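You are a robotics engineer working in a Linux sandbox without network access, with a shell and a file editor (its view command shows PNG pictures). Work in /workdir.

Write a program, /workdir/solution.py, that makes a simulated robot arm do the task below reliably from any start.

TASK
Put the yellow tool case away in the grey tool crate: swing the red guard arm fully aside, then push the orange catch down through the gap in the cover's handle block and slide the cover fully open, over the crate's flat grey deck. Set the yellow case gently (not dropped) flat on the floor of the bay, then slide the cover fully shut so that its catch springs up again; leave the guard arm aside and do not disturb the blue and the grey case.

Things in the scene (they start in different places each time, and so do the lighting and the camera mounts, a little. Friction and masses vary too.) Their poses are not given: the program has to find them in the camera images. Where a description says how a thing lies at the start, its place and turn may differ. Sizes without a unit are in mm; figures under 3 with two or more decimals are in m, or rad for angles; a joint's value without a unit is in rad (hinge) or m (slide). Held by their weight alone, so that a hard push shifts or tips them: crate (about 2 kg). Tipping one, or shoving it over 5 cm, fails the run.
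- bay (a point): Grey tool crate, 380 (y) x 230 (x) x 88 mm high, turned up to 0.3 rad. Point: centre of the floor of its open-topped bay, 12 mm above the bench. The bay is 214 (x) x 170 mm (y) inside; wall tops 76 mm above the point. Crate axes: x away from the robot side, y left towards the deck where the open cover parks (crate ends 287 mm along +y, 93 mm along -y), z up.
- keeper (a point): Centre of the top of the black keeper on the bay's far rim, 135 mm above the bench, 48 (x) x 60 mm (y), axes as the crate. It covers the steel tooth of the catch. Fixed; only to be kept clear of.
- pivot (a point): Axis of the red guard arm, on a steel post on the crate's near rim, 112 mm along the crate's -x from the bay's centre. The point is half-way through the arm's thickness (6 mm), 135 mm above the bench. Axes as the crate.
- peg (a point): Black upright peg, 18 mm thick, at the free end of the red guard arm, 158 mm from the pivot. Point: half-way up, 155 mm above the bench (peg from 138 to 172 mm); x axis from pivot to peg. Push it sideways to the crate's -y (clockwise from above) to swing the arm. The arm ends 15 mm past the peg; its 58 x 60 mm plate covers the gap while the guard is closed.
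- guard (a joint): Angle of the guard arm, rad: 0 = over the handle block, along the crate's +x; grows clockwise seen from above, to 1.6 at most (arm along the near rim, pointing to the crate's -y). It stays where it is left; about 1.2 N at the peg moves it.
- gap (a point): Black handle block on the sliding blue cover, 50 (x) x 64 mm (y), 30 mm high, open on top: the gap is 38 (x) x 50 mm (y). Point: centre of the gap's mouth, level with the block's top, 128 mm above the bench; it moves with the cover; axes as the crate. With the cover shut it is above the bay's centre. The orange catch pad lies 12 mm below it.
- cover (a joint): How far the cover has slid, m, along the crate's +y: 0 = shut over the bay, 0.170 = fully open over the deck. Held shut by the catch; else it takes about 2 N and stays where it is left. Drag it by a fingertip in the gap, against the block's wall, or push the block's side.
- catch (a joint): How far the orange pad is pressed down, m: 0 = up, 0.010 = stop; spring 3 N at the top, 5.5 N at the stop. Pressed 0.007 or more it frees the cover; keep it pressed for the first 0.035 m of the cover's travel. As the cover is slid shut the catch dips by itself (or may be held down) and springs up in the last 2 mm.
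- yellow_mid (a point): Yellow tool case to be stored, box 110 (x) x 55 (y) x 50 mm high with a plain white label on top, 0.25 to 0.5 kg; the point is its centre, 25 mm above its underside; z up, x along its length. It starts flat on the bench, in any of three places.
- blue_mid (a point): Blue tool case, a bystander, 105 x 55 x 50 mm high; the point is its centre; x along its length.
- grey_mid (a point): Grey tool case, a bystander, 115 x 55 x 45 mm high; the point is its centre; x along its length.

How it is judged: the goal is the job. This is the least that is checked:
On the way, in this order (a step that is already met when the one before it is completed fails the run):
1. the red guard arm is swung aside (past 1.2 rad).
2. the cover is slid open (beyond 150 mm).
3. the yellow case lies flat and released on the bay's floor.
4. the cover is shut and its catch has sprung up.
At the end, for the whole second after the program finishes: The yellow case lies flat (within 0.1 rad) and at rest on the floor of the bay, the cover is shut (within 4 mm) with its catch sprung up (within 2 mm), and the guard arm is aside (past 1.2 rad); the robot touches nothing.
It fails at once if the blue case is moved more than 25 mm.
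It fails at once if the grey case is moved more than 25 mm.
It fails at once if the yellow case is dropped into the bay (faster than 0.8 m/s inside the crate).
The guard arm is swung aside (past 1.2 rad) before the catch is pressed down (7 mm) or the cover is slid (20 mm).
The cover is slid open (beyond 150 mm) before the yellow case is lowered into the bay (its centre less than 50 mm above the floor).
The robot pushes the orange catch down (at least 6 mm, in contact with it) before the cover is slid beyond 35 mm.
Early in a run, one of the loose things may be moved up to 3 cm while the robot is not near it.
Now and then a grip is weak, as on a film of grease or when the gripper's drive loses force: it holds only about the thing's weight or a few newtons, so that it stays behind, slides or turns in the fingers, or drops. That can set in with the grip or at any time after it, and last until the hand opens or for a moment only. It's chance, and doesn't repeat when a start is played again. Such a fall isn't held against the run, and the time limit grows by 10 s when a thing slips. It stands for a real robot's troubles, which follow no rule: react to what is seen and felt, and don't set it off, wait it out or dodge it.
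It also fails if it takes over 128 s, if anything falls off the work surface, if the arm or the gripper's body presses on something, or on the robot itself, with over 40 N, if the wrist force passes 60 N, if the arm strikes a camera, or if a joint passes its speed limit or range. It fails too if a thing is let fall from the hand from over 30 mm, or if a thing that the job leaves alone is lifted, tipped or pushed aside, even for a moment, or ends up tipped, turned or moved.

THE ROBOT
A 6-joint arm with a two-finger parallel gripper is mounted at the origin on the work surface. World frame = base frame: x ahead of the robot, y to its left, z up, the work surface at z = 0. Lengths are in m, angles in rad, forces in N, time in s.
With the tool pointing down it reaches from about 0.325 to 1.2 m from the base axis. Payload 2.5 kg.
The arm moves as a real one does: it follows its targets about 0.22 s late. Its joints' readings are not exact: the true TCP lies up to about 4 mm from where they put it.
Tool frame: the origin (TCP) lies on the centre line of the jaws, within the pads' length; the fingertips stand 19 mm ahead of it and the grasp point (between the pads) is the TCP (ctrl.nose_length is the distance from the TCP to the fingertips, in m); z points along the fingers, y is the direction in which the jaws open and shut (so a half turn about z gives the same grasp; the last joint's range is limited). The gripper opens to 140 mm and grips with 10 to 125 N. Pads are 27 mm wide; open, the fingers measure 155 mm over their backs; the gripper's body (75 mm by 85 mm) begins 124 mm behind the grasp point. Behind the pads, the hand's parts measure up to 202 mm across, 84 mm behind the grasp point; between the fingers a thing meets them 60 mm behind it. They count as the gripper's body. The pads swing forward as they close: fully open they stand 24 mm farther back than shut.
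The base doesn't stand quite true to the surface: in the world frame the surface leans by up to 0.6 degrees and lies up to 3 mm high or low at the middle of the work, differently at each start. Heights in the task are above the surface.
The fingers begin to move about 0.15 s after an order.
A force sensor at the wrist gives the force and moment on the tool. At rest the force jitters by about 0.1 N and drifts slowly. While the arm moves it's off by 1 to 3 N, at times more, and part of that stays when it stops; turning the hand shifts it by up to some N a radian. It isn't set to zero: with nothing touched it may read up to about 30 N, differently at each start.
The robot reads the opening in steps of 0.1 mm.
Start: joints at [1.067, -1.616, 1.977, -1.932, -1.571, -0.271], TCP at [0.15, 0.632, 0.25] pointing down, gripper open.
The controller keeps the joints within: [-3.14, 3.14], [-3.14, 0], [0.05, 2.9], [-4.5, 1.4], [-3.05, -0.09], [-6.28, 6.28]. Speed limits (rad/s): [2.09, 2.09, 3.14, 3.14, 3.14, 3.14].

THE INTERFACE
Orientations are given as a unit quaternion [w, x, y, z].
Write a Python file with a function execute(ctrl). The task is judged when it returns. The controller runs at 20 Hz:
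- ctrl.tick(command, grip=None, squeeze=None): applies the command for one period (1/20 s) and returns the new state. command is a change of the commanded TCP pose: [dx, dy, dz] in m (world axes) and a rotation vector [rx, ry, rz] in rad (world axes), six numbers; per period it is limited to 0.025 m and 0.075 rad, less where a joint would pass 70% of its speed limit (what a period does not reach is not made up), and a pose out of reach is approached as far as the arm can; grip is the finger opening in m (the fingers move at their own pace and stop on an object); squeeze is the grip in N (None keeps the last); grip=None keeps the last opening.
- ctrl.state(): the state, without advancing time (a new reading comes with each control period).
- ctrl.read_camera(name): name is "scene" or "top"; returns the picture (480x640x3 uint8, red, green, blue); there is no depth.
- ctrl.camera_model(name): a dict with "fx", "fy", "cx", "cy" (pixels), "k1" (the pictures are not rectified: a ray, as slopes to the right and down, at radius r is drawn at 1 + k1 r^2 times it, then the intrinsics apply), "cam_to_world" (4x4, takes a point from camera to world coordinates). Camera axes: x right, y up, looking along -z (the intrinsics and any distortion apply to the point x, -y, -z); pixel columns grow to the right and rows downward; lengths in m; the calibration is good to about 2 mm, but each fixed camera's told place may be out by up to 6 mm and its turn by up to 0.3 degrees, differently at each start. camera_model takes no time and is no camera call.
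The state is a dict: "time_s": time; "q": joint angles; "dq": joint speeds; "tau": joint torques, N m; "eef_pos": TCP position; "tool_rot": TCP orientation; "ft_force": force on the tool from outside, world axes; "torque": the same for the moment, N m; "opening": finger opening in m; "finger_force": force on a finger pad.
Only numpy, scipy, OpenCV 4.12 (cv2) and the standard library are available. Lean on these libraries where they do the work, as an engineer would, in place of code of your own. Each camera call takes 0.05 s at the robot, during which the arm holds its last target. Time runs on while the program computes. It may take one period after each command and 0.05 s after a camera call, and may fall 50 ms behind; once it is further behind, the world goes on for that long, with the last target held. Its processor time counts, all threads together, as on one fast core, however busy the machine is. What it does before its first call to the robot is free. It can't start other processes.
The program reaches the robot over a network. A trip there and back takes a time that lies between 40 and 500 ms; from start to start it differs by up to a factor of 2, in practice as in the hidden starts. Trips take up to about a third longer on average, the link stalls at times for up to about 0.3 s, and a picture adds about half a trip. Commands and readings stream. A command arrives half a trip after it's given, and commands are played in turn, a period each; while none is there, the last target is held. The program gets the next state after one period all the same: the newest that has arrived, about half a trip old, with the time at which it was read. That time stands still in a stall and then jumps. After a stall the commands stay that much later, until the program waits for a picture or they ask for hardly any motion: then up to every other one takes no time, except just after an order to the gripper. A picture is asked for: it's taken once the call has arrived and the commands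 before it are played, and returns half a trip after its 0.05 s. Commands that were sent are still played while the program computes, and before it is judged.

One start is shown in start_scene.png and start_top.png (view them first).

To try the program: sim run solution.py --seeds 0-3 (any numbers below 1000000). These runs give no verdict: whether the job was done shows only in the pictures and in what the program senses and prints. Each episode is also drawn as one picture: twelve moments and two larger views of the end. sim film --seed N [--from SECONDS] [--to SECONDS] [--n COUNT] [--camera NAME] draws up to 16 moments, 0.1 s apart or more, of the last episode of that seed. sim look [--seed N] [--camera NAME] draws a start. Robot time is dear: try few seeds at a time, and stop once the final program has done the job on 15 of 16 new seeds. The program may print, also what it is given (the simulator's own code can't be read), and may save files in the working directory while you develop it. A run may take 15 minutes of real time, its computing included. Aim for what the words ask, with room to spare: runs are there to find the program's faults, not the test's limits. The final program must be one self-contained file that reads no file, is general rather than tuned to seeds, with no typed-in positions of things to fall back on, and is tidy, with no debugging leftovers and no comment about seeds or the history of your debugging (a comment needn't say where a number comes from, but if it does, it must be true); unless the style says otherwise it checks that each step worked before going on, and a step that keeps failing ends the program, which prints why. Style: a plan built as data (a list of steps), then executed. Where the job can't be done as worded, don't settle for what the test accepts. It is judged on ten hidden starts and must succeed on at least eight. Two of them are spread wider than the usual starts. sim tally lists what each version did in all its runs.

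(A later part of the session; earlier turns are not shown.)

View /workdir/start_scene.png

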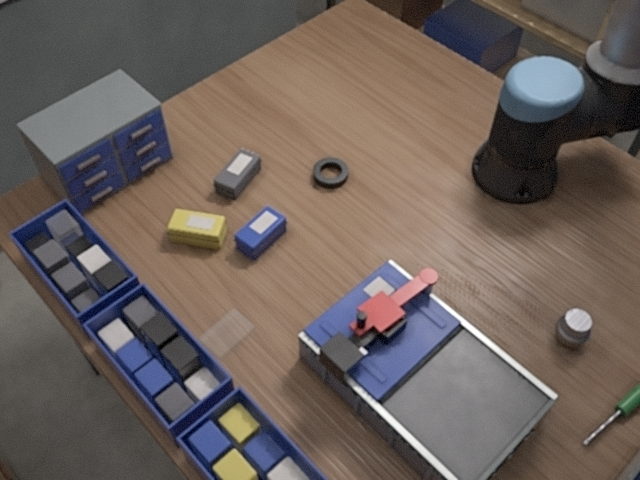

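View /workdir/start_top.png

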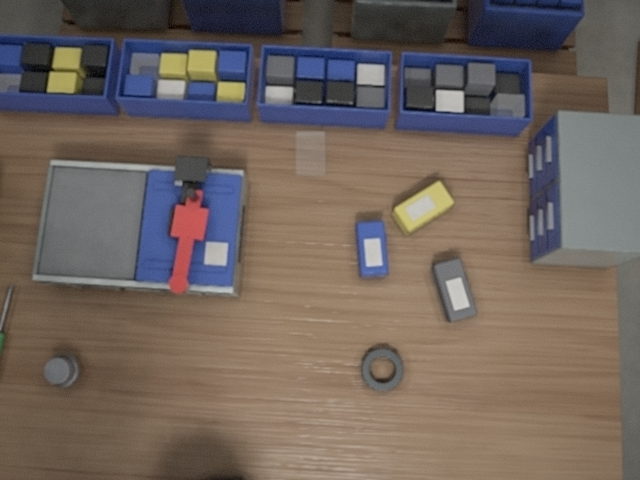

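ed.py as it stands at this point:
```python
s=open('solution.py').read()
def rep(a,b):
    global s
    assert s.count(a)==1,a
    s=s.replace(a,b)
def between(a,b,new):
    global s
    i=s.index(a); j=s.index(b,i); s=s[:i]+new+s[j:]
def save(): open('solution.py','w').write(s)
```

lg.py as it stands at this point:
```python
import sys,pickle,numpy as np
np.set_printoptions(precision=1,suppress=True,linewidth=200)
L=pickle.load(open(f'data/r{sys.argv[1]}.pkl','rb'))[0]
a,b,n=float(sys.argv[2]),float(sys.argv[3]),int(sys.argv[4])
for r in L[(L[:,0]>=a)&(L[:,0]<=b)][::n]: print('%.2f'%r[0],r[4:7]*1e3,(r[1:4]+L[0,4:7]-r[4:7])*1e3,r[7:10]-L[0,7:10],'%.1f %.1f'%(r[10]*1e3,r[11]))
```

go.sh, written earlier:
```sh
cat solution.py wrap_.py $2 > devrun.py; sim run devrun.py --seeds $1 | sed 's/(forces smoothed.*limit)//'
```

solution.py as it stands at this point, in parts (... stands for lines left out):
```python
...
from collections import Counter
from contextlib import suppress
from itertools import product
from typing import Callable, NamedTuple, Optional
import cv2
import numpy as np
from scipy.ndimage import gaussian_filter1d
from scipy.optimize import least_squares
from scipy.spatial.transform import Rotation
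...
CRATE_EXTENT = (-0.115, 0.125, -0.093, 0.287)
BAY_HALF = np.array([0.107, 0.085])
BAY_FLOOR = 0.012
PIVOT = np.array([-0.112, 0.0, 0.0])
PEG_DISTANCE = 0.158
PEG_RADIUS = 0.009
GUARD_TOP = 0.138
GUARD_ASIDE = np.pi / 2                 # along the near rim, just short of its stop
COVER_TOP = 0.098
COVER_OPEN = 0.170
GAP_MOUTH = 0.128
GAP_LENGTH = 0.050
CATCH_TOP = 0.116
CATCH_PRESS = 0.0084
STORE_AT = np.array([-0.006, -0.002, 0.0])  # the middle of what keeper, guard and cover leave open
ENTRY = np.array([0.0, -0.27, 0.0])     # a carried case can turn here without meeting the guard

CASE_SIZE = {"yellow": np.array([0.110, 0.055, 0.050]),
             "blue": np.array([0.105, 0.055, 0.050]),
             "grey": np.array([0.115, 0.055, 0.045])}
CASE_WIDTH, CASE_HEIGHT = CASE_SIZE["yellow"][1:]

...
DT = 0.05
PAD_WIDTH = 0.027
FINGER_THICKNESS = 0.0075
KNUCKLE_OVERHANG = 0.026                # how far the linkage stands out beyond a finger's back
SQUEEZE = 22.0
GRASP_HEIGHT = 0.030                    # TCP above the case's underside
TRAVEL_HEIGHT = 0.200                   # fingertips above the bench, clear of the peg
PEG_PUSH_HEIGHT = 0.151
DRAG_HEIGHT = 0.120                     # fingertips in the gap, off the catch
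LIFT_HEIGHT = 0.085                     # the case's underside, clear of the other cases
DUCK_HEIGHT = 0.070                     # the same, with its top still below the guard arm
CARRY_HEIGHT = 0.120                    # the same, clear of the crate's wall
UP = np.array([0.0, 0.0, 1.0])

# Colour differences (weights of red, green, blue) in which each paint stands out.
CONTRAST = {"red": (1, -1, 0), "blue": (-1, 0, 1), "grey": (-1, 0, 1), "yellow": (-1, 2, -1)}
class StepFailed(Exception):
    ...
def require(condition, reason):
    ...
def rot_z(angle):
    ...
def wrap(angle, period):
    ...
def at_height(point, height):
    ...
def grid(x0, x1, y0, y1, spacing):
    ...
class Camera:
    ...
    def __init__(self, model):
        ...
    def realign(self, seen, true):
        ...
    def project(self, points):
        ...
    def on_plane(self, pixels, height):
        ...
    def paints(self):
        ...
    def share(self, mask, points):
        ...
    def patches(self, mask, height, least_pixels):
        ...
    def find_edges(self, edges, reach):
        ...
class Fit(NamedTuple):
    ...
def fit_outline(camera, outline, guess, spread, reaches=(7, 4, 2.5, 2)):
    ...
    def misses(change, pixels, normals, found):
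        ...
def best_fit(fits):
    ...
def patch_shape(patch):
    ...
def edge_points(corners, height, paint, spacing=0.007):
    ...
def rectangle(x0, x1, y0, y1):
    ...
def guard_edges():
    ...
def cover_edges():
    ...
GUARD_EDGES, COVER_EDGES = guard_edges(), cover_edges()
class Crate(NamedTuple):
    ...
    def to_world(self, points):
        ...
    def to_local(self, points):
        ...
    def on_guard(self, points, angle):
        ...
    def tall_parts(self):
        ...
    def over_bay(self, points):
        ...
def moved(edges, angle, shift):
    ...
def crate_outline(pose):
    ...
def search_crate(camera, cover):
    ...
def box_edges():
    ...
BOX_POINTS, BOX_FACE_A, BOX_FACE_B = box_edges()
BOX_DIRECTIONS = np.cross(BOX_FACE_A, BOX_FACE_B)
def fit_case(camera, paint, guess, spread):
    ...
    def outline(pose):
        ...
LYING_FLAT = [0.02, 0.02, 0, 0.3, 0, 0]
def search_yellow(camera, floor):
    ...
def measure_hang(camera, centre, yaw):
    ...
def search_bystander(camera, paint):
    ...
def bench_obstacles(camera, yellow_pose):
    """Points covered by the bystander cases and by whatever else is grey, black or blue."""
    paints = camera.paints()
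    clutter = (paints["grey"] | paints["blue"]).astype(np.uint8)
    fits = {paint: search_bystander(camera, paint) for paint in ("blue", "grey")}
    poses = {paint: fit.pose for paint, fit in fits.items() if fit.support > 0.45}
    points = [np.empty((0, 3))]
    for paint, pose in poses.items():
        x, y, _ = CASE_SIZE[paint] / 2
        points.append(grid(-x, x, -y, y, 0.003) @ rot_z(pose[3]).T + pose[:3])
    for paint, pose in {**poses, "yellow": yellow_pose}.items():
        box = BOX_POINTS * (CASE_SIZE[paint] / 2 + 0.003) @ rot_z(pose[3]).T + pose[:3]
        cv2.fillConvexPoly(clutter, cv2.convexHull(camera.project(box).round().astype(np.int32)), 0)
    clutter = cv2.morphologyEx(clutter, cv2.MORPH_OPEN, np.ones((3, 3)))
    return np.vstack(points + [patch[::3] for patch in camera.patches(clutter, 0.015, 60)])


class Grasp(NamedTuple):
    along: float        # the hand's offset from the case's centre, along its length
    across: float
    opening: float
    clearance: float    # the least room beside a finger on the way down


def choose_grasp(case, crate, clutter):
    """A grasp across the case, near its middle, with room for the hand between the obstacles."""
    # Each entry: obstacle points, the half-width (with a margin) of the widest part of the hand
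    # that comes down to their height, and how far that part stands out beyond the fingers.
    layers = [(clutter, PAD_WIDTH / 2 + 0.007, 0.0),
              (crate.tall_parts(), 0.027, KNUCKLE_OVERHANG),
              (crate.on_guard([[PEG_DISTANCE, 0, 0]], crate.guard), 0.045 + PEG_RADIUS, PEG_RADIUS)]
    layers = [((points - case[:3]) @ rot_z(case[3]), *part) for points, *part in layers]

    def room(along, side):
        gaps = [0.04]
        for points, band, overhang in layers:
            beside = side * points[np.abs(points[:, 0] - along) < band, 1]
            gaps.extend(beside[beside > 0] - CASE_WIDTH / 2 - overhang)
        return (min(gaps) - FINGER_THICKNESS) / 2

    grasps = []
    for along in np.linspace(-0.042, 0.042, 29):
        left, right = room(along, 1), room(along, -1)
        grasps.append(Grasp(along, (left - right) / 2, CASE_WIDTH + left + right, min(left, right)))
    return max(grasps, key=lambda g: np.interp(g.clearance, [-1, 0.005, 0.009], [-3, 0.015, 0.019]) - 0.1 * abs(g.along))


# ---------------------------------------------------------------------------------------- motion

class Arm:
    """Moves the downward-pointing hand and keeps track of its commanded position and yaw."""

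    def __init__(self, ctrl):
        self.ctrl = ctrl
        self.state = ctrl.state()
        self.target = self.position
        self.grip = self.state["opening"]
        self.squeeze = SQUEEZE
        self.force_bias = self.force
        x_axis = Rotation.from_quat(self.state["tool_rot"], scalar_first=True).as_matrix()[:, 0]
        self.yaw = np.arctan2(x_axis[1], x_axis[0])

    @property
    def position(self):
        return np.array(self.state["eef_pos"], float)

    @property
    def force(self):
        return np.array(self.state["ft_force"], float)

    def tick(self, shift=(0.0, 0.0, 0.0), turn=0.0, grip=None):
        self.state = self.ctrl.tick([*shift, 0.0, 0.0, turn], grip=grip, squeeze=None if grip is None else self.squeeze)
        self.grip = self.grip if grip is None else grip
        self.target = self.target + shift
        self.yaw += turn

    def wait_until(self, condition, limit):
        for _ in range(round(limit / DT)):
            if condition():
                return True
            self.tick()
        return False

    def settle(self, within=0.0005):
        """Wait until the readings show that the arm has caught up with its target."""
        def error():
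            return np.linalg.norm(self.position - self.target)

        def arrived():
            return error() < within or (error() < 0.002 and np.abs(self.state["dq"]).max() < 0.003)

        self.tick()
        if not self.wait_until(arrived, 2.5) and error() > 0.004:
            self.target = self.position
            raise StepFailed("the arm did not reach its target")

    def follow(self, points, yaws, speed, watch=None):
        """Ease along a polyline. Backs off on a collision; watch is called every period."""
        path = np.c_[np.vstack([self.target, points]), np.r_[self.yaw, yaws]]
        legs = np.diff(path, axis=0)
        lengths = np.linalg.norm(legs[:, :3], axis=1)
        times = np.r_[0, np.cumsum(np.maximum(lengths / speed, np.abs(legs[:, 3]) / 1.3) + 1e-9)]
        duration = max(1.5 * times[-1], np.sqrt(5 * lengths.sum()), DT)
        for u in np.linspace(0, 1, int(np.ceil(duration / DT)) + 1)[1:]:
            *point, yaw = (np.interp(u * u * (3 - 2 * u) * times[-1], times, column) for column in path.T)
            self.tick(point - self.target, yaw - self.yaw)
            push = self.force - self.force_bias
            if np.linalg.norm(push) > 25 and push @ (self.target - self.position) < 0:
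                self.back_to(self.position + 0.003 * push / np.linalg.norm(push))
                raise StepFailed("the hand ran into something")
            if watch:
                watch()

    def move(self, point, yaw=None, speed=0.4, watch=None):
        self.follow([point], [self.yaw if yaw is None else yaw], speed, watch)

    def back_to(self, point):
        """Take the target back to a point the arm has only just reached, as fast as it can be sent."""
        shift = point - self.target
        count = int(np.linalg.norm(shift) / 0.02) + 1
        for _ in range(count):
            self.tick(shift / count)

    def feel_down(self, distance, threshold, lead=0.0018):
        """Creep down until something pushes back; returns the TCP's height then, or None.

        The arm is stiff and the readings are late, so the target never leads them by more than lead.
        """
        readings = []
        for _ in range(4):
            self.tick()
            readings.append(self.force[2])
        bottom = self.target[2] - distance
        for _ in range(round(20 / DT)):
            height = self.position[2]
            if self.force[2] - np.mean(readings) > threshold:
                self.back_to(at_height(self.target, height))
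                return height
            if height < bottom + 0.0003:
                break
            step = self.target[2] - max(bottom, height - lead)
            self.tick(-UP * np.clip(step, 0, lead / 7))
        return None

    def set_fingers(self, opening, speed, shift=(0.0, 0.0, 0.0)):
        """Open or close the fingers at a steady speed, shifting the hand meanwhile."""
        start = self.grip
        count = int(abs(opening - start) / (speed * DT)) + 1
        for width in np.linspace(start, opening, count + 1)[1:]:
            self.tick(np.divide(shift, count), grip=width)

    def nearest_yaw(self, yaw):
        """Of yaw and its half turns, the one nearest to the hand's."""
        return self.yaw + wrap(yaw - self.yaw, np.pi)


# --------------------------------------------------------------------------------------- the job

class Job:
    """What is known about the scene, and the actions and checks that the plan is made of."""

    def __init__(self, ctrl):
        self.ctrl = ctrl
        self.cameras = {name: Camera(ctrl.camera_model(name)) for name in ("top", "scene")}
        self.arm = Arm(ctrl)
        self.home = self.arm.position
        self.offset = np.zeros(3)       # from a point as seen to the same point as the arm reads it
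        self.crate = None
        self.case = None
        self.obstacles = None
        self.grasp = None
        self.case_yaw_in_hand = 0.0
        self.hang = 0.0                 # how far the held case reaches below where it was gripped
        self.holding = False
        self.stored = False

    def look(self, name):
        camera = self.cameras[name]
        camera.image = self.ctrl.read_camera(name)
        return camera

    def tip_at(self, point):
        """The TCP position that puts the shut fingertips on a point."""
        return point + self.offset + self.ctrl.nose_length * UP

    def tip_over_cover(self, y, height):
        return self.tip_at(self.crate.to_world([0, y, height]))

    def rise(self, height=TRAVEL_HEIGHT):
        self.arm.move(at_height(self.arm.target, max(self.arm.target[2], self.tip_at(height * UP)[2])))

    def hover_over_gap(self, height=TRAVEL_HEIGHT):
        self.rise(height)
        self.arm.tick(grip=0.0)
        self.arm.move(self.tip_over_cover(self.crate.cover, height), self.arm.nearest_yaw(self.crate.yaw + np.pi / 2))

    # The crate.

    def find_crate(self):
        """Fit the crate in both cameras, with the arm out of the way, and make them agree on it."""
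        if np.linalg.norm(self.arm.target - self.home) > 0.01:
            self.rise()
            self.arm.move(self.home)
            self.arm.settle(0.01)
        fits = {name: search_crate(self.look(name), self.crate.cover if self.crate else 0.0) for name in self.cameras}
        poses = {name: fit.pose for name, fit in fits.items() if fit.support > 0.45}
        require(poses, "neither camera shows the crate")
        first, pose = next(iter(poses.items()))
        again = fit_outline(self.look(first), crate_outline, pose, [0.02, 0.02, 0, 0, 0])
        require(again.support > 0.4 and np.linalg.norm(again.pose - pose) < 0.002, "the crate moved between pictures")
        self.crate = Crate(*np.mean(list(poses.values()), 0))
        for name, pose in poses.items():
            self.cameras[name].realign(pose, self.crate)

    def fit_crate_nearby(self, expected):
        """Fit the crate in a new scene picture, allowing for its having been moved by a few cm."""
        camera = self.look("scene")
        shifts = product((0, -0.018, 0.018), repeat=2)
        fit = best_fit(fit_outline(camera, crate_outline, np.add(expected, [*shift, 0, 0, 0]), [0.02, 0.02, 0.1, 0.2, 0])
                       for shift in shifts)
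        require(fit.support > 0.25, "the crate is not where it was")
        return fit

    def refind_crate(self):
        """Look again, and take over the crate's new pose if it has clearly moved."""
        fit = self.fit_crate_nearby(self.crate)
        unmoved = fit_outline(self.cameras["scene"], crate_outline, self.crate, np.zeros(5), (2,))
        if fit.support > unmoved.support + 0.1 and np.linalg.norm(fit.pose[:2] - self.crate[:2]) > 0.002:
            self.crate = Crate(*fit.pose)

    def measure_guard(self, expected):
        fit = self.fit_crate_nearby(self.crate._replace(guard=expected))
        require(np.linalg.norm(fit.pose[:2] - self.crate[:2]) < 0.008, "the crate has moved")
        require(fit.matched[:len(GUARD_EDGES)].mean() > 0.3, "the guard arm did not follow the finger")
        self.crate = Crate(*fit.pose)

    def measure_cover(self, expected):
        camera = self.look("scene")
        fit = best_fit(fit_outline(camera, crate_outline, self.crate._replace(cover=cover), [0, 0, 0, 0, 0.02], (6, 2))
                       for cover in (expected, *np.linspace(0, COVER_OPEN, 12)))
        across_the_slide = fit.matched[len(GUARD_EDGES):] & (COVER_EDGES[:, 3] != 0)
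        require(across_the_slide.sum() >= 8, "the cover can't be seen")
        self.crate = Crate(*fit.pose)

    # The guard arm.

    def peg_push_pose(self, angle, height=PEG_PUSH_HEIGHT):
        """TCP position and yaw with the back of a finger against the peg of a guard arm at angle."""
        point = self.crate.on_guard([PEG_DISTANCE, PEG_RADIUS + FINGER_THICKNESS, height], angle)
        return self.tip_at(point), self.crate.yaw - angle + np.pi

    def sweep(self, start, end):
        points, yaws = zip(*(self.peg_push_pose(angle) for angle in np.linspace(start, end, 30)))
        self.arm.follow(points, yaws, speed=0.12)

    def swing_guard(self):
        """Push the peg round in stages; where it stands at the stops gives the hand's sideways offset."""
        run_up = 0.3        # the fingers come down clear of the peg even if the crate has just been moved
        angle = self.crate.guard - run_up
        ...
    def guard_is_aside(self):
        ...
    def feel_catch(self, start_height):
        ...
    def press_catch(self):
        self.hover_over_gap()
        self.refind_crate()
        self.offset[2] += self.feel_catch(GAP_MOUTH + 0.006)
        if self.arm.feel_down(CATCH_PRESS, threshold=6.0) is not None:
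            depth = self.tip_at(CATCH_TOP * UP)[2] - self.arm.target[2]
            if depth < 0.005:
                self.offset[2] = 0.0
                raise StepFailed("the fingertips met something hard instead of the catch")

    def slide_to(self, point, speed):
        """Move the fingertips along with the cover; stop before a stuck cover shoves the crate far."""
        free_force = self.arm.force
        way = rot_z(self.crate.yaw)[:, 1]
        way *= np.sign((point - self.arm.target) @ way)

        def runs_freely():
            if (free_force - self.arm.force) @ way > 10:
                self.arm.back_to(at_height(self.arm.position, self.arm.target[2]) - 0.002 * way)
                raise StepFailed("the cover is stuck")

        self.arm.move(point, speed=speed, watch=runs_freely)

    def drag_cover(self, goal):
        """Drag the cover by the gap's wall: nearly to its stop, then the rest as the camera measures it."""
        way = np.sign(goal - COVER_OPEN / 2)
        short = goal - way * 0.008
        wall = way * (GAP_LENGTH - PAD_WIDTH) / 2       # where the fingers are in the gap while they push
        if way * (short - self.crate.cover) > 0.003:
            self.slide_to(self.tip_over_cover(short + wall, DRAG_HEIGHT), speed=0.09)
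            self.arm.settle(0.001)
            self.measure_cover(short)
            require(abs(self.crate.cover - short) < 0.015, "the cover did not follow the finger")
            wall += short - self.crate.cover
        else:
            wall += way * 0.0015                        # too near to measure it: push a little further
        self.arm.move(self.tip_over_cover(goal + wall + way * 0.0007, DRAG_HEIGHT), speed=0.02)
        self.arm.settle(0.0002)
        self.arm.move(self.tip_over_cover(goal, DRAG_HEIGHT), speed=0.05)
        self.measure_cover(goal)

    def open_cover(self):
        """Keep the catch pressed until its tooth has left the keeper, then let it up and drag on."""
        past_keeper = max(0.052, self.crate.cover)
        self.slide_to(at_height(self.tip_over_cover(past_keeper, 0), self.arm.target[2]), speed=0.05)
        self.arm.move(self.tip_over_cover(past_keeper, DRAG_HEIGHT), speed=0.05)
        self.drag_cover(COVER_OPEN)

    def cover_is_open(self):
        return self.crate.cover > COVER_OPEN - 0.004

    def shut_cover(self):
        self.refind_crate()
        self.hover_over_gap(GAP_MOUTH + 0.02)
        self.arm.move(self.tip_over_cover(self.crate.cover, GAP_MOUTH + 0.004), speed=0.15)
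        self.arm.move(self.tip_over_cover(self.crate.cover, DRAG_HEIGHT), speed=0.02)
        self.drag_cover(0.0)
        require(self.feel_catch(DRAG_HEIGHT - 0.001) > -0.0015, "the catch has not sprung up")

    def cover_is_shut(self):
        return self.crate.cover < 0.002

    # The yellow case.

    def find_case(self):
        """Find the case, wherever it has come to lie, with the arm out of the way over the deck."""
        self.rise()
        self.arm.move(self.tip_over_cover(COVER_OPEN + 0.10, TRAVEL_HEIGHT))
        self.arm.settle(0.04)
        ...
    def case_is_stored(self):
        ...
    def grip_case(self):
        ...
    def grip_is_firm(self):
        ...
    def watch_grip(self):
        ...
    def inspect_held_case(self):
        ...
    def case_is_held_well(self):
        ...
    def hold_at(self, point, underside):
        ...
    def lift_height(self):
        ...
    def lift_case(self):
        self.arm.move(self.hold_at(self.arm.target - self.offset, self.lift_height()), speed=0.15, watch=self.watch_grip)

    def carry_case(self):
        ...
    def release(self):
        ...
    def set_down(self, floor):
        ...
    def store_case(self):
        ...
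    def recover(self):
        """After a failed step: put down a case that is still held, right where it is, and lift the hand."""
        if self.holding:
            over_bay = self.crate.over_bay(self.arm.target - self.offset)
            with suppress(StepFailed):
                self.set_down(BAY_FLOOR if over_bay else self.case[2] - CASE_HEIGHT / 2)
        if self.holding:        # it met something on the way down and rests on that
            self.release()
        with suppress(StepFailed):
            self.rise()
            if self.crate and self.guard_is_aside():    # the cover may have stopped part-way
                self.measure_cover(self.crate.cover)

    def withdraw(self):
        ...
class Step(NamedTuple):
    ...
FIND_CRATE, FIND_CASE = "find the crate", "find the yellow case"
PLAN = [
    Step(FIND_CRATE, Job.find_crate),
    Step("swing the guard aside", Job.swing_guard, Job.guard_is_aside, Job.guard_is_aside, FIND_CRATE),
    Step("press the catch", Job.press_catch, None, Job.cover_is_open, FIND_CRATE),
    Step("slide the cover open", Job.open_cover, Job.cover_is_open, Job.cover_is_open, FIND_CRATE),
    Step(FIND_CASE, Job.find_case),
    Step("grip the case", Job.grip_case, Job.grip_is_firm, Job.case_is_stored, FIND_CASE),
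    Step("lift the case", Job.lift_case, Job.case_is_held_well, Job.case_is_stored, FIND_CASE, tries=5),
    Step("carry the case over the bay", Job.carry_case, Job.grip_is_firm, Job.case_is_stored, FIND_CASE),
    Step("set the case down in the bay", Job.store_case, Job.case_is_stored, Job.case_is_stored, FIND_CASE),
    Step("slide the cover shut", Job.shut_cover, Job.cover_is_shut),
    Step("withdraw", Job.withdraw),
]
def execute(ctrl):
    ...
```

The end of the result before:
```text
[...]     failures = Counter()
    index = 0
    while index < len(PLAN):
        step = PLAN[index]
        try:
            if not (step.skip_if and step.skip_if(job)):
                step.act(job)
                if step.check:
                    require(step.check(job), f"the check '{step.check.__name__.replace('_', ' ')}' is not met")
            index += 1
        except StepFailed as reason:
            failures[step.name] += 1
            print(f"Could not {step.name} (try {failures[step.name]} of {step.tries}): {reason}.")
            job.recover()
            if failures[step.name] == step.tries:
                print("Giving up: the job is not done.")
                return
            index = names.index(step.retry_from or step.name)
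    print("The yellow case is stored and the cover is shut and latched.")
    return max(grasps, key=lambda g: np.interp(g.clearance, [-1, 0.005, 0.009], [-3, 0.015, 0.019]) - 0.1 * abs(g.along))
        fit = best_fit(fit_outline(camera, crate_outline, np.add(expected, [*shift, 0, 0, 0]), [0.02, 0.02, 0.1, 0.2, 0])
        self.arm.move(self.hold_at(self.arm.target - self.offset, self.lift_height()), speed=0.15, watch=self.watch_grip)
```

```bash
cd /workdir; python3 - <<'E'
from ed import *
rep('''    return max(grasps, key=lambda g: np.interp(g.clearance, [-1, 0.005, 0.009], [-3, 0.015, 0.019]) - 0.1 * abs(g.along))''','''    return max(grasps, key=Grasp.merit)''')
rep('''on the way down


def choose''','''on the way down

    def merit(self):
        """Clearance counts most while it is small; once there is enough, nearness to the middle decides."""
        return np.interp(self.clearance, [-1, 0.005, 0.009], [-3, 0.015, 0.019]) - 0.1 * abs(self.along)


def choose''')
rep('''        shifts = product((0, -0.018, 0.018), repeat=2)
        fit = best_fit(fit_outline(camera, crate_outline, np.add(expected, [*shift, 0, 0, 0]), [0.02, 0.02, 0.1, 0.2, 0])
                       for shift in shifts)''','''        guesses = [np.add(expected, [*shift, 0, 0, 0]) for shift in product((0, -0.018, 0.018), repeat=2)]
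        fit = best_fit(fit_outline(camera, crate_outline, guess, [0.02, 0.02, 0.1, 0.2, 0]) for guess in guesses)''')
rep('''        self.arm.move(self.hold_at(self.arm.target - self.offset, self.lift_height()), speed''','''        point = self.hold_at(self.arm.target - self.offset, self.lift_height())
        self.arm.move(point, speed''')
save()
E
sim run solution.py --seeds 2000-2007 | sed 's/(forces smoothed.*limit)//'
```

```text
seed 2000: ran (79.04 s, 1.93 s of it while the program computed)
  peaks : {'wrist_N': 19.44, 'joint_speed': 0.63}
  printed:
    The yellow case is stored and the cover is shut and latched.
seed 2001: ran (79.35 s, 1.99 s of it while the program computed)
  peaks : {'wrist_N': 19.26, 'joint_speed': 0.62}
  printed:
    The yellow case is stored and the cover is shut and latched.
seed 2002: ran (71.47 s, 1.93 s of it while the program computed)
  peaks : {'wrist_N': 14.75, 'joint_speed': 0.61}
  printed:
    The yellow case is stored and the cover is shut and latched.
seed 2003: ran (74.64 s, 1.77 s of it while the program computed)
  peaks : {'wrist_N': 19.84, 'joint_speed': 0.63}
  printed:
    The yellow case is stored and the cover is shut and latched.
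seed 2004: ran (83.16 s, 2.03 s of it while the program computed)
  peaks : {'wrist_N': 17.74, 'joint_speed': 0.63}
  printed:
    Could not lift the case (try 1 of 5): the case slipped out of the hand.
    The yellow case is stored and the cover is shut and latched.
seed 2005: ran (76.23 s, 1.75 s of it while the program computed)
  peaks : {'wrist_N': 23.56, 'joint_speed': 0.61}
  printed:
    The yellow case is stored and the cover is shut and latched.
seed 2006: ran (78.25 s, 1.83 s of it while the program computed)
  peaks : {'wrist_N': 22.32, 'joint_speed': 0.6}
  printed:
    The yellow case is stored and the cover is shut and latched.
seed 2007: ran (102.91 s, 2.58 s of it while the program computed)
  peaks : {'wrist_N': 15.63, 'joint_speed': 0.59}
  printed:
    Could not slide the cover shut (try 1 of 3): the catch has not sprung up.
    Could not slide the cover shut (try 2 of 3): the catch has not sprung up.
    Could not slide the cover shut (try 3 of 3): the catch has not sprung up.
    Giving up: the job is not done.
seed 2000 drawn, picture: /workdir/pics/film_44_2000.png
seed 2001 drawn, picture: /workdir/pics/film_44_2001.png
seed 2002 drawn, picture: /workdir/pics/film_44_2002.png
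seed 2003 drawn, picture: /workdir/pics/film_44_2003.png
seed 2004 drawn, picture: /workdir/pics/film_44_2004.png
seed 2005 drawn, picture: /workdir/pics/film_44_2005.png
seed 2006 drawn, picture: /workdir/pics/film_44_2006.png
seed 2007 drawn, picture: /workdir/pics/film_44_2007.png
8 run
```

View /workdir/pics/film_44_2007.png

```bash
cd /workdir; sh go.sh 2007
```

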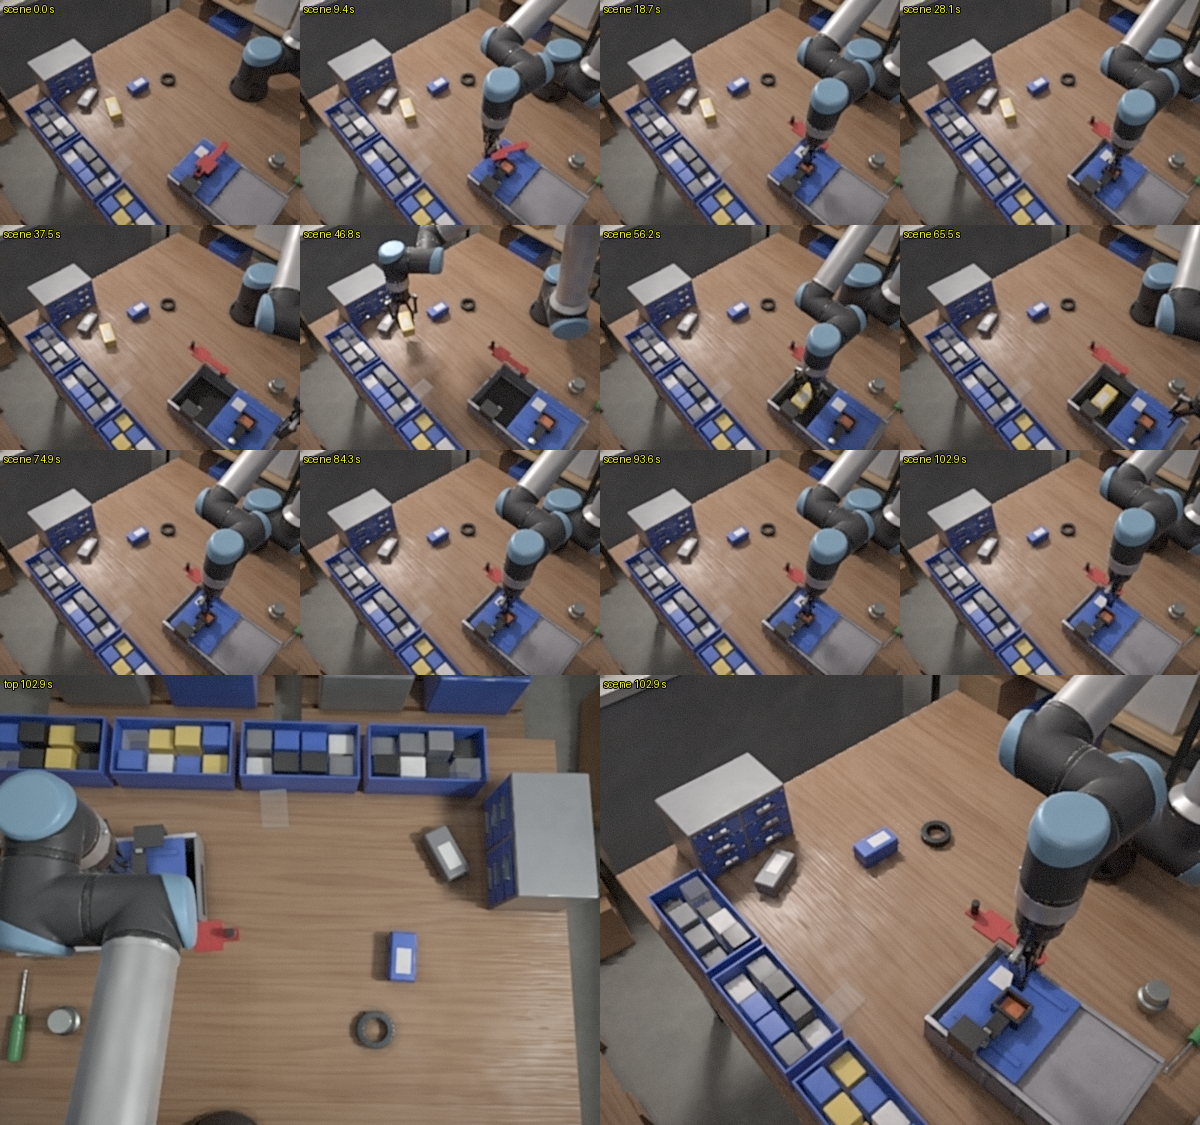

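```text
seed 2007: ran (102.3 s, 2.52 s of it while the program computed)
  peaks : {'wrist_N': 16.36, 'joint_speed': 0.59}
  printed:
    Could not slide the cover shut (try 1 of 3): the catch has not sprung up.
    Could not slide the cover shut (try 2 of 3): the catch has not sprung up.
    Could not slide the cover shut (try 3 of 3): the catch has not sprung up.
    Giving up: the job is not done.
    id 53336
       0.0 find_crate  F0 [540.9 181.6  98.6  34.1   0. ] off [0. 0. 0.]
      13.7 swing_guard  F3 [ 541.1  181.6   97.8 1572.8    0. ] off [-2.1  1.2  0. ]
            touch after 16.4 of 28.0
      26.7 press_catch  F5 [ 541.1  181.6   97.8 1572.8    0. ] off [-2.1  1.2  1.6]
            cover lead 0.2
      33.4 open_cover  F6 [ 541.1  181.6   97.8 1572.8  170.6] off [-2.1  1.2  1.6]
            fit [-1.9 -1.3  0.  10.4  0.   0. ] 0.73
      35.5 find_case  F2 [ 625.1 -345.9   25.  1205.2    0.     0. ] local [  32.1 -533.2   25. ]
      44.0 grip_case  F13 [ 0.   0.  87.5 16.2] 54.5 22.1
      44.9 lift_case  F4 
      46.0 case_is_held_well True F4 hang 0.8
      49.8 carry_case  F6 
            touch after 12.1 of 24.5
            fit [ -5.1  -4.4   0.  -22.8   0.    0. ] 0.50
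      63.9 store_case  F16 [538.7 180.1  37.   97.2   0.    0. ] local [-2.5 -1.3 37. ]
            cover lead 0.1
            touch after 8.1 of 13.0
      78.5 shut_cover EXC F5 [ 541.1  181.6   97.8 1572.8   -0.5] off [-2.1  1.2  1.6]
            touch after 8.9 of 13.0
      89.2 shut_cover EXC F4 [ 541.1  181.6   97.8 1572.8   -2.3] off [-2.1  1.2  1.6]
            touch after 8.9 of 13.0
      99.6 shut_cover EXC F4 [ 541.1  181.6   97.8 1572.8   -2.4] off [-2.1  1.2  1.6]
seed 2007 drawn, picture: /workdir/pics/film_45_2007.png
1 run
```

```bash
cd /workdir; python3 - <<'E'
from solution import *
import pickle
np.set_printoptions(precision=1,suppress=True,linewidth=200)
L,P,C,_=pickle.load(open('data/r53336.pkl','rb'))
for t,n,im in P:
    c=Camera(C[n][2]); c.pos,c.rot=C[n][:2]; c.image=im; f=search_crate(c,.17 if 30<t<67 else .01)
    if f.support>.2: print(t,n,f.pose*1e3,round(f.support,2))
    if 63<t<66 and n=='scene':
        cr=Crate(.5411,.1816,.0978,1.5728,.1706)
        f=best_fit(fit_outline(c,crate_outline,np.add(cr,[*s,0,0,0]),[.02,.02,.1,.2,0]) for s in product((0,-.018,.018),repeat=2)); print('  near',f.pose*1e3,f.support,fit_outline(c,crate_outline,cr,np.zeros(5),(2,)).support)
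g=lambda t:min((p for p in P if p[1]=='scene'),key=lambda p:abs(p[0]-t))[2]
cv2.imwrite('pics/a.png',cv2.resize(np.hstack([g(t)[200:480,320:640] for t in (35.5,64,74)]),None,fx=2,fy=2,interpolation=cv2.INTER_CUBIC)[...,::-1])
E
python3 lg.py 53336 66 75 6
```

View /workdir/pics/a.png

```text
0 top [540.9 181.5  97.8  32.4   0.2] 0.93
0 scene [541.  181.3  98.1  31.2   0.3] 0.89
0 top [540.9 181.5  98.7  33.4   0.2] 0.93
8.3 scene [541.  181.8  98.2 553.4  -0.1] 0.69
11.2083 scene [ 541.3  181.2   97.3 1388.9    0.5] 0.85
13.7 scene [ 541.2  180.8   97.5 1567.9    0.8] 0.91
15.4417 scene [ 541.3  182.5   97.7 1574.5   -0.8] 0.72
31.2833 scene [ 541.1  180.8   98.9 1568.2  163.1] 0.84
33.4167 scene [ 541.   181.7   99.  1569.4  170.5] 0.82
35.55 top [ 541.1  183.1   99.5 1565.2  168.9] 0.88
35.55 scene [ 540.7  181.7  101.2 1571.   170.4] 0.86
45.4833 scene [ 540.9  181.9  100.6 1563.4  170.3] 0.83
63.9083 top [ 541.3  183.3  100.9 1569.   168.7] 0.89
63.9083 scene [ 540.8  181.6   98.4 1565.7  170.5] 0.84
  near [ 540.7  181.5   98.1 1564.2  170.6] 0.8421052631578947 0.8277511961722488
63.9083 scene [ 540.8  181.6   98.6 1567.2  170.6] 0.83
  near [ 540.7  181.5   98.5 1566.7  170.6] 0.8277511961722488 0.8277511961722488
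66.04 [512.7 451.5 220.6] [ 0.7 -7.  -3.7] [ 0.7 -0.5 -0.1] 69.0 0.0
66.34 [512.9 449.9 219.8] [  2.2 -22.9 -12. ] [0.4 0.4 0.2] 17.5 0.0
66.64 [514. 439. 214.] [  3.4 -35.  -18.4] [ 1.3  0.1 -0.3] 0.0 0.0
66.94 [515.9 419.6 203.8] [  3.7 -38.9 -20.5] [-0.4 -0.2 -0.5] 0.0 0.0
67.24 [518.2 396.3 191.5] [  3.3 -34.4 -18.1] [-0.1 -0.9  0.5] 0.0 0.0
67.54 [520.3 374.2 179.9] [  2.  -21.4 -11.2] [ 2.2 -1.6 -1.1] 0.0 0.0
67.84 [521.8 358.4 171.6] [  0.6  -5.8 -17.8] [ 0.4 -1.4 -0.6] 0.0 0.0
68.14 [522.5 353.1 165.3] [ -0.1  -0.5 -14.8] [ 0.7 -1.4  0.3] 0.0 0.0
68.44 [522.3 352.6 153.5] [ 0.1 -0.  -8.3] [ 0.7 -0.9 -0.5] 0.0 0.0
68.74 [522.4 352.6 148.8] [-0.  -0.  -7.9] [ 0.5 -1.3 -0.1] 0.0 0.0
69.04 [522.4 352.6 143.6] [ 0.2 -2.3 -3. ] [ 0.8 -0.6 -0.2] 0.0 0.0
69.34 [522.4 352.3 140.9] [  1.3 -13.   -0.3] [ 0.4 -1.  -0.1] 0.0 0.0
69.64 [522.9 347.  140.6] [  2.5 -25.7  -0. ] [ 0.6 -0.7 -0.3] 0.0 0.0
69.94 [524.2 333.7 140.6] [  3.5 -35.4   0. ] [ 0.7  0.6 -1.1] -0.0 0.9
70.24 [526.2 314.  140.5] [  4.1 -41.4   0.1] [ 0.8  0.5 -2. ] -0.0 1.0
70.54 [528.5 290.  140.5] [  4.3 -43.7   0.1] [-0.1  0.6 -1.3] -0.0 1.0
70.84 [531.  264.1 140.5] [  4.2 -42.4   0.1] [ 0.8  1.4 -2.5] -0.0 1.0
71.14 [533.6 238.3 140.5] [  3.7 -37.4   0.1] [ 1.3  0.4 -2. ] -0.0 1.0
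71.44 [535.9 214.8 140.5] [  2.9 -28.7   0.1] [ 0.5 -0.  -1.3] -0.0 1.0
71.74 [537.6 196.1 140.4] [  1.8 -16.6   0.2] [ 0.2  3.7 -2.7] -0.0 2.2
72.04 [538.7 183.9 140.3] [ 0.7 -4.5  0.2] [ 0.2  2.8 -2.9] -0.0 1.9
72.88 [539.1 179.6 140.3] [ 0.3 -0.4  0.3] [ 0.2  3.  -2.8] -0.0 2.0
73.18 [539.1 179.6 140.3] [ 0.7 -4.7  0.3] [ 0.   2.9 -2.8] -0.0 2.0
73.48 [539.2 178.2 140.3] [ 1.  -7.5  0.3] [-0.3  2.9 -2.7] -0.0 2.0
73.78 [539.7 173.5 140.3] [ 0.6 -3.   0.3] [ 0.2  2.8 -3.4] -0.0 1.9
74.08 [539.9 171.1 140.3] [ 0.4 -0.5  0.3] [ 0.2  2.7 -3.3] -0.0 1.9
74.38 [539.9 170.8 140.3] [-0.3  5.8  0.3] [ 0.1  2.8 -3.3] -0.0 1.9
```

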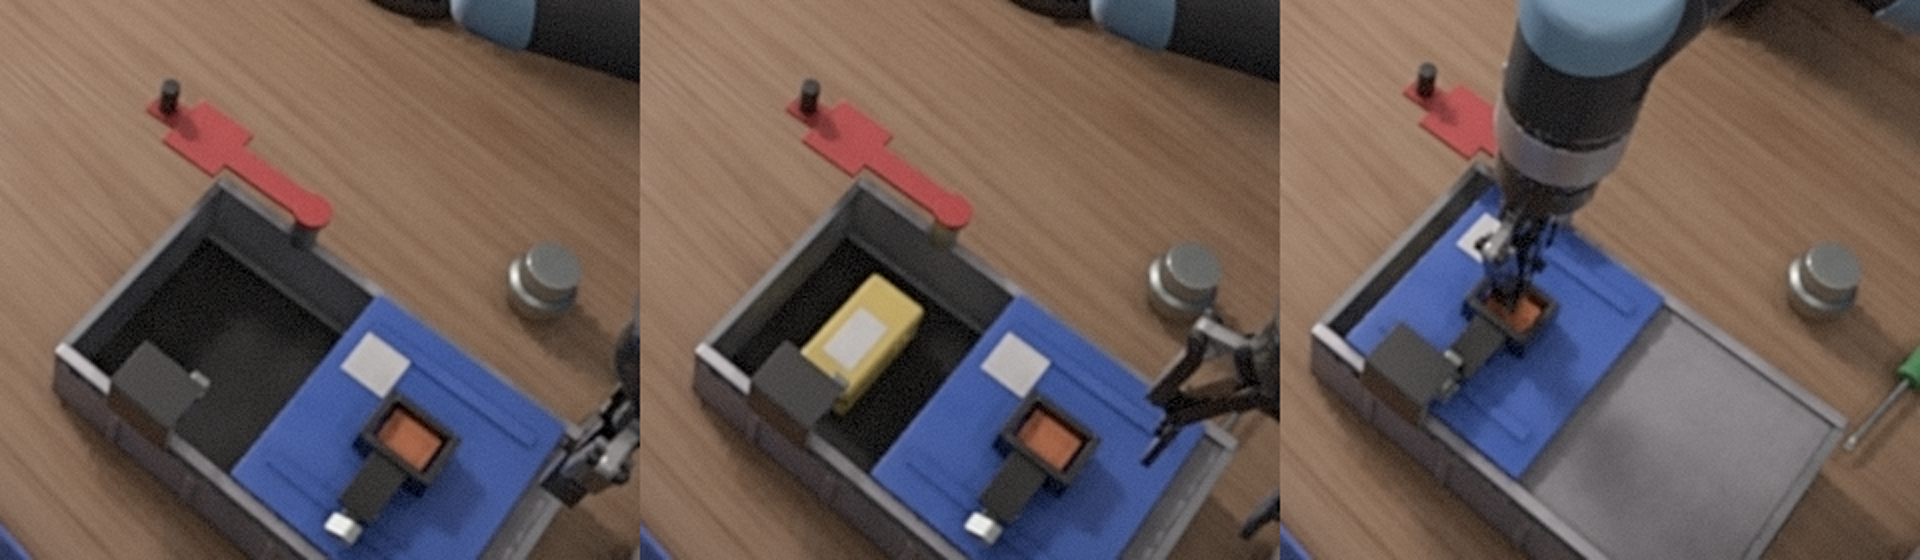

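```bash
cd /workdir; python3 - <<'E'
from ed import *
rep('''DRAG_HEIGHT = 0.120                     # fingertips in the gap, off the catch''','''OFF_CATCH_HEIGHT = 0.120                # fingertips in the gap, just above the catch
DRAG_HEIGHT = 0.111                     # catch half down: its spring helps to hold the crate on the bench''')
rep('''CATCH_PRESS = 0.0084
''','''CATCH_PRESS = 0.0084
PAST_KEEPER = 0.052                     # with the fingers this far along, the catch's tooth is out of the keeper
''')
between('    def measure_cover','    # The guard arm.','''    def measure_cover(self, expected):
        """Find the cover along its slide; the guard arm shows whether the crate has slid along with it."""
        def on_guard(fit):
            return fit.matched[:len(GUARD_EDGES)].sum()

        camera = self.look("scene")
        fit = best_fit(fit_outline(camera, crate_outline, self.crate._replace(cover=cover), [0, 0, 0, 0, 0.02], (6, 2))
                       for cover in (expected, *np.linspace(0, COVER_OPEN, 12)))
        across_the_slide = fit.matched[len(GUARD_EDGES):] & (COVER_EDGES[:, 3] != 0)
        require(across_the_slide.sum() >= 8, "the cover can't be seen")
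        under_cover = np.array([*rot_z(self.crate.yaw)[:2, 1], 0, 0, -1])
        slid = best_fit(fit_outline(camera, crate_outline, fit.pose + shift * under_cover, [0.01, 0.01, 0.03, 0, 0.01])
                        for shift in np.linspace(-0.03, 0.03, 5))
        if on_guard(slid) >= on_guard(fit) + 5 and np.linalg.norm(slid.pose[:2] - fit.pose[:2]) > 0.002:
            fit = slid
        self.crate = Crate(*fit.pose)

''')
between('        if self.arm.feel_down(CATCH_PRESS','    def slide_to','''        self.arm.feel_down(CATCH_PRESS, threshold=6.0)
        depth = self.tip_at(CATCH_TOP * UP)[2] - self.arm.target[2]
        if depth < 0.005:
            self.offset[2] = 0.0
            raise StepFailed("the fingertips met something hard instead of the catch")
        self.pressed_height = CATCH_TOP - depth

''')
between('    def drag_cover','    def cover_is_open','''    def drag_cover(self, goal, height):
        """Drag the cover nearly to its stop, then the rest as the camera measures it, and let the catch up."""
        way = np.sign(goal - COVER_OPEN / 2)
        self.slide_to(self.tip_over_cover(goal - way * 0.004, height), speed=0.09)
        self.arm.settle(0.001)
        self.measure_cover(goal - way * 0.004)
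        for _ in range(3):
            rest = way * (goal - self.crate.cover)
            require(rest < 0.025, "the cover did not follow the fingers")
            self.arm.move(self.arm.target + way * (rest + 0.0007) * rot_z(self.crate.yaw)[:, 1], speed=0.02)
            self.arm.settle(0.0002)
            self.measure_cover(goal)
            if way * (goal - self.crate.cover) < 0.001:
                break
        self.rise(OFF_CATCH_HEIGHT)
        self.arm.settle(0.002)

    def open_cover(self):
        self.slide_to(self.tip_over_cover(PAST_KEEPER, self.pressed_height), speed=0.05)
        self.arm.move(self.tip_over_cover(PAST_KEEPER, DRAG_HEIGHT), speed=0.02)
        self.drag_cover(COVER_OPEN, DRAG_HEIGHT)

''')
between('    def shut_cover','    def cover_is_shut','''    def shut_cover(self):
        """Hold the catch down for the last stretch: forcing its tooth under the keeper can shove the crate."""
        self.refind_crate()
        self.hover_over_gap(GAP_MOUTH + 0.02)
        self.arm.move(self.tip_over_cover(self.crate.cover, GAP_MOUTH + 0.004), speed=0.15)
        self.arm.move(self.tip_over_cover(self.crate.cover, DRAG_HEIGHT), speed=0.025)
        before_keeper = min(PAST_KEEPER, self.crate.cover)
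        self.slide_to(self.tip_over_cover(before_keeper, DRAG_HEIGHT), speed=0.09)
        self.arm.move(self.tip_over_cover(before_keeper, self.pressed_height), speed=0.02)
        self.drag_cover(0.0, self.pressed_height)
        require(self.feel_catch(OFF_CATCH_HEIGHT) > -0.0015, "the catch has not sprung up")

''')
rep('''        self.case = None
''','''        self.pressed_height = None      # fingertip height at which the catch was felt to be down
        self.case = None
''')
save()
E
python3 - <<'E'
from solution import *
import pickle
L,P,C,_=pickle.load(open('data/r53336.pkl','rb'))
c=Camera(C['scene'][2]); c.pos,c.rot=C['scene'][:2]
for t,n,im in P:
    if n=='scene' and t>30:
        j=Job.__new__(Job); c.image=im; j.look=lambda n:c; j.crate=Crate(.5411,.1816,.0978,1.5728,.17); j.measure_cover(0); print(t,(np.array(j.crate)*1e3).round(1))
E
sh go.sh 2007; sh go.sh 105
```

```text
31.2833 [ 541.1  181.6   97.8 1572.8  162.2]
33.4167 [ 541.1  181.6   97.8 1572.8  170.6]
35.55 [ 541.1  181.6   97.8 1572.8  170.5]
45.4833 [ 541.1  181.6   97.8 1572.8  170.5]
50.2167 [ 540.8  184.3  102.6 1572.8  168. ]
63.9083 [ 541.1  181.6   97.8 1572.8  170.5]
63.9083 [ 541.1  181.6   97.8 1572.8  170.5]
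72.2917 [ 542.6  165.5   96.  1572.8   24.3]
74.5833 [ 543.2  156.6   96.9 1572.8   24.5]
79.15 [ 543.4  156.3   95.8 1572.8   24.8]
79.15 [ 543.5  155.9   97.1 1572.8   25.3]
84.25 [ 543.3  156.6   96.8 1572.8   22.8]
89.8833 [ 543.5  155.5   96.3 1572.8   23.9]
89.8833 [ 543.4  155.3   97.  1572.8   24.1]
94.925 [ 543.3  156.7   96.3 1572.8   22.7]
100.2917 [ 543.5  155.9   97.2 1572.8   23.5]
seed 2007: ran (80.28 s, 2.21 s of it while the program computed)
  peaks : {'wrist_N': 6.31, 'joint_speed': 0.59}
  printed:
    The yellow case is stored and the cover is shut and latched.
    id 53336
       0.0 find_crate  F0 [541.  181.6  98.3  33.9   0. ] off [0. 0. 0.]
      13.8 swing_guard  F3 [ 540.9  181.6   98.2 1566.9    0. ] off [-1.3  1.   0. ]
            touch after 16.4 of 28.0
      26.8 press_catch  F5 [ 540.9  181.6   98.2 1566.9    0. ] off [-1.3  1.   1.6]
            cover lead 0.3
      34.2 open_cover  F6 [ 540.9  181.6   98.2 1566.9  169.8] off [-1.3  1.   1.6]
            fit [-2.  -1.2  0.  18.2  0.   0. ] 0.79
      35.8 find_case  F2 [ 625.3 -345.7   25.  1202.9    0.     0. ] local [  32.3 -533.1   25. ]
      44.3 grip_case  F16 [ 0.   0.  87.5 16.2] 54.5 21.7
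      45.2 lift_case  F4 
      46.3 case_is_held_well True F3 hang 0.3
      50.0 carry_case  F6 
            touch after 10.1 of 23.0
            fit [-5.  -4.3  0.   5.1  0.   0. ] 0.52
      63.4 store_case  F4 [538.5 179.8  37.   90.3   0.    0. ] local [-2.6 -1.6 37. ]
            cover lead -0.7
            touch after 4.0 of 14.0
      77.5 shut_cover  F6 [ 540.9  181.6   98.2 1566.9   -0. ] off [-1.3  1.   1.6]
      78.7 withdraw  F3 
seed 2007 drawn, picture: /workdir/pics/film_46_2007.png
1 run
seed 105: ran (78.27 s, 2.28 s of it while the program computed)
  peaks : {'wrist_N': 16.27, 'joint_speed': 0.64}
  printed:
    The yellow case is stored and the cover is shut and latched.
    id 80373
       0.0 find_crate  F0 [528.   96.    5.1  45.5   0. ] off [0. 0. 0.]
      13.7 swing_guard  F4 [ 524.    79.6    7.7 1571.1    0. ] off [-2.5  0.3  0. ]
            touch after 15.5 of 28.0
      25.9 press_catch  F5 [ 524.    79.6    7.7 1571.1    0. ] off [-2.5  0.3  2.5]
            cover lead 3.4
      32.4 open_cover  F6 [ 525.7   77.7   -7.8 1571.1  169.7] off [-2.5  0.3  2.5]
            fit [-6.5 -3.8  0.  -4.   0.   0. ] 1.00
      33.9 find_case  F2 [ 465.  -352.8   25.  1106.1    0.     0. ] local [ -57.4 -430.9   25. ]
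      41.8 grip_case  F3 [ 0.   0.  87.5 16.2] 54.5 21.8
      42.7 lift_case  F5 
      43.7 case_is_held_well True F3 hang 0.0
      46.9 carry_case  F5 
            touch after 14.3 of 23.9
            fit [-3.4 -3.7  0.   6.6  0.   0. ] 0.79
      61.2 store_case  F17 [ 526.    76.9   37.  3134.2    0.     0. ] local [ 0.2 -0.8 37. ]
            cover lead -1.2
            touch after 4.0 of 14.0
      75.6 shut_cover  F7 [ 524.4   79.5    2.9 1571.1    0.3] off [-2.5  0.3  2.5]
      76.7 withdraw  F4 
seed 105 drawn, picture: /workdir/pics/film_47_105.png
1 run
```

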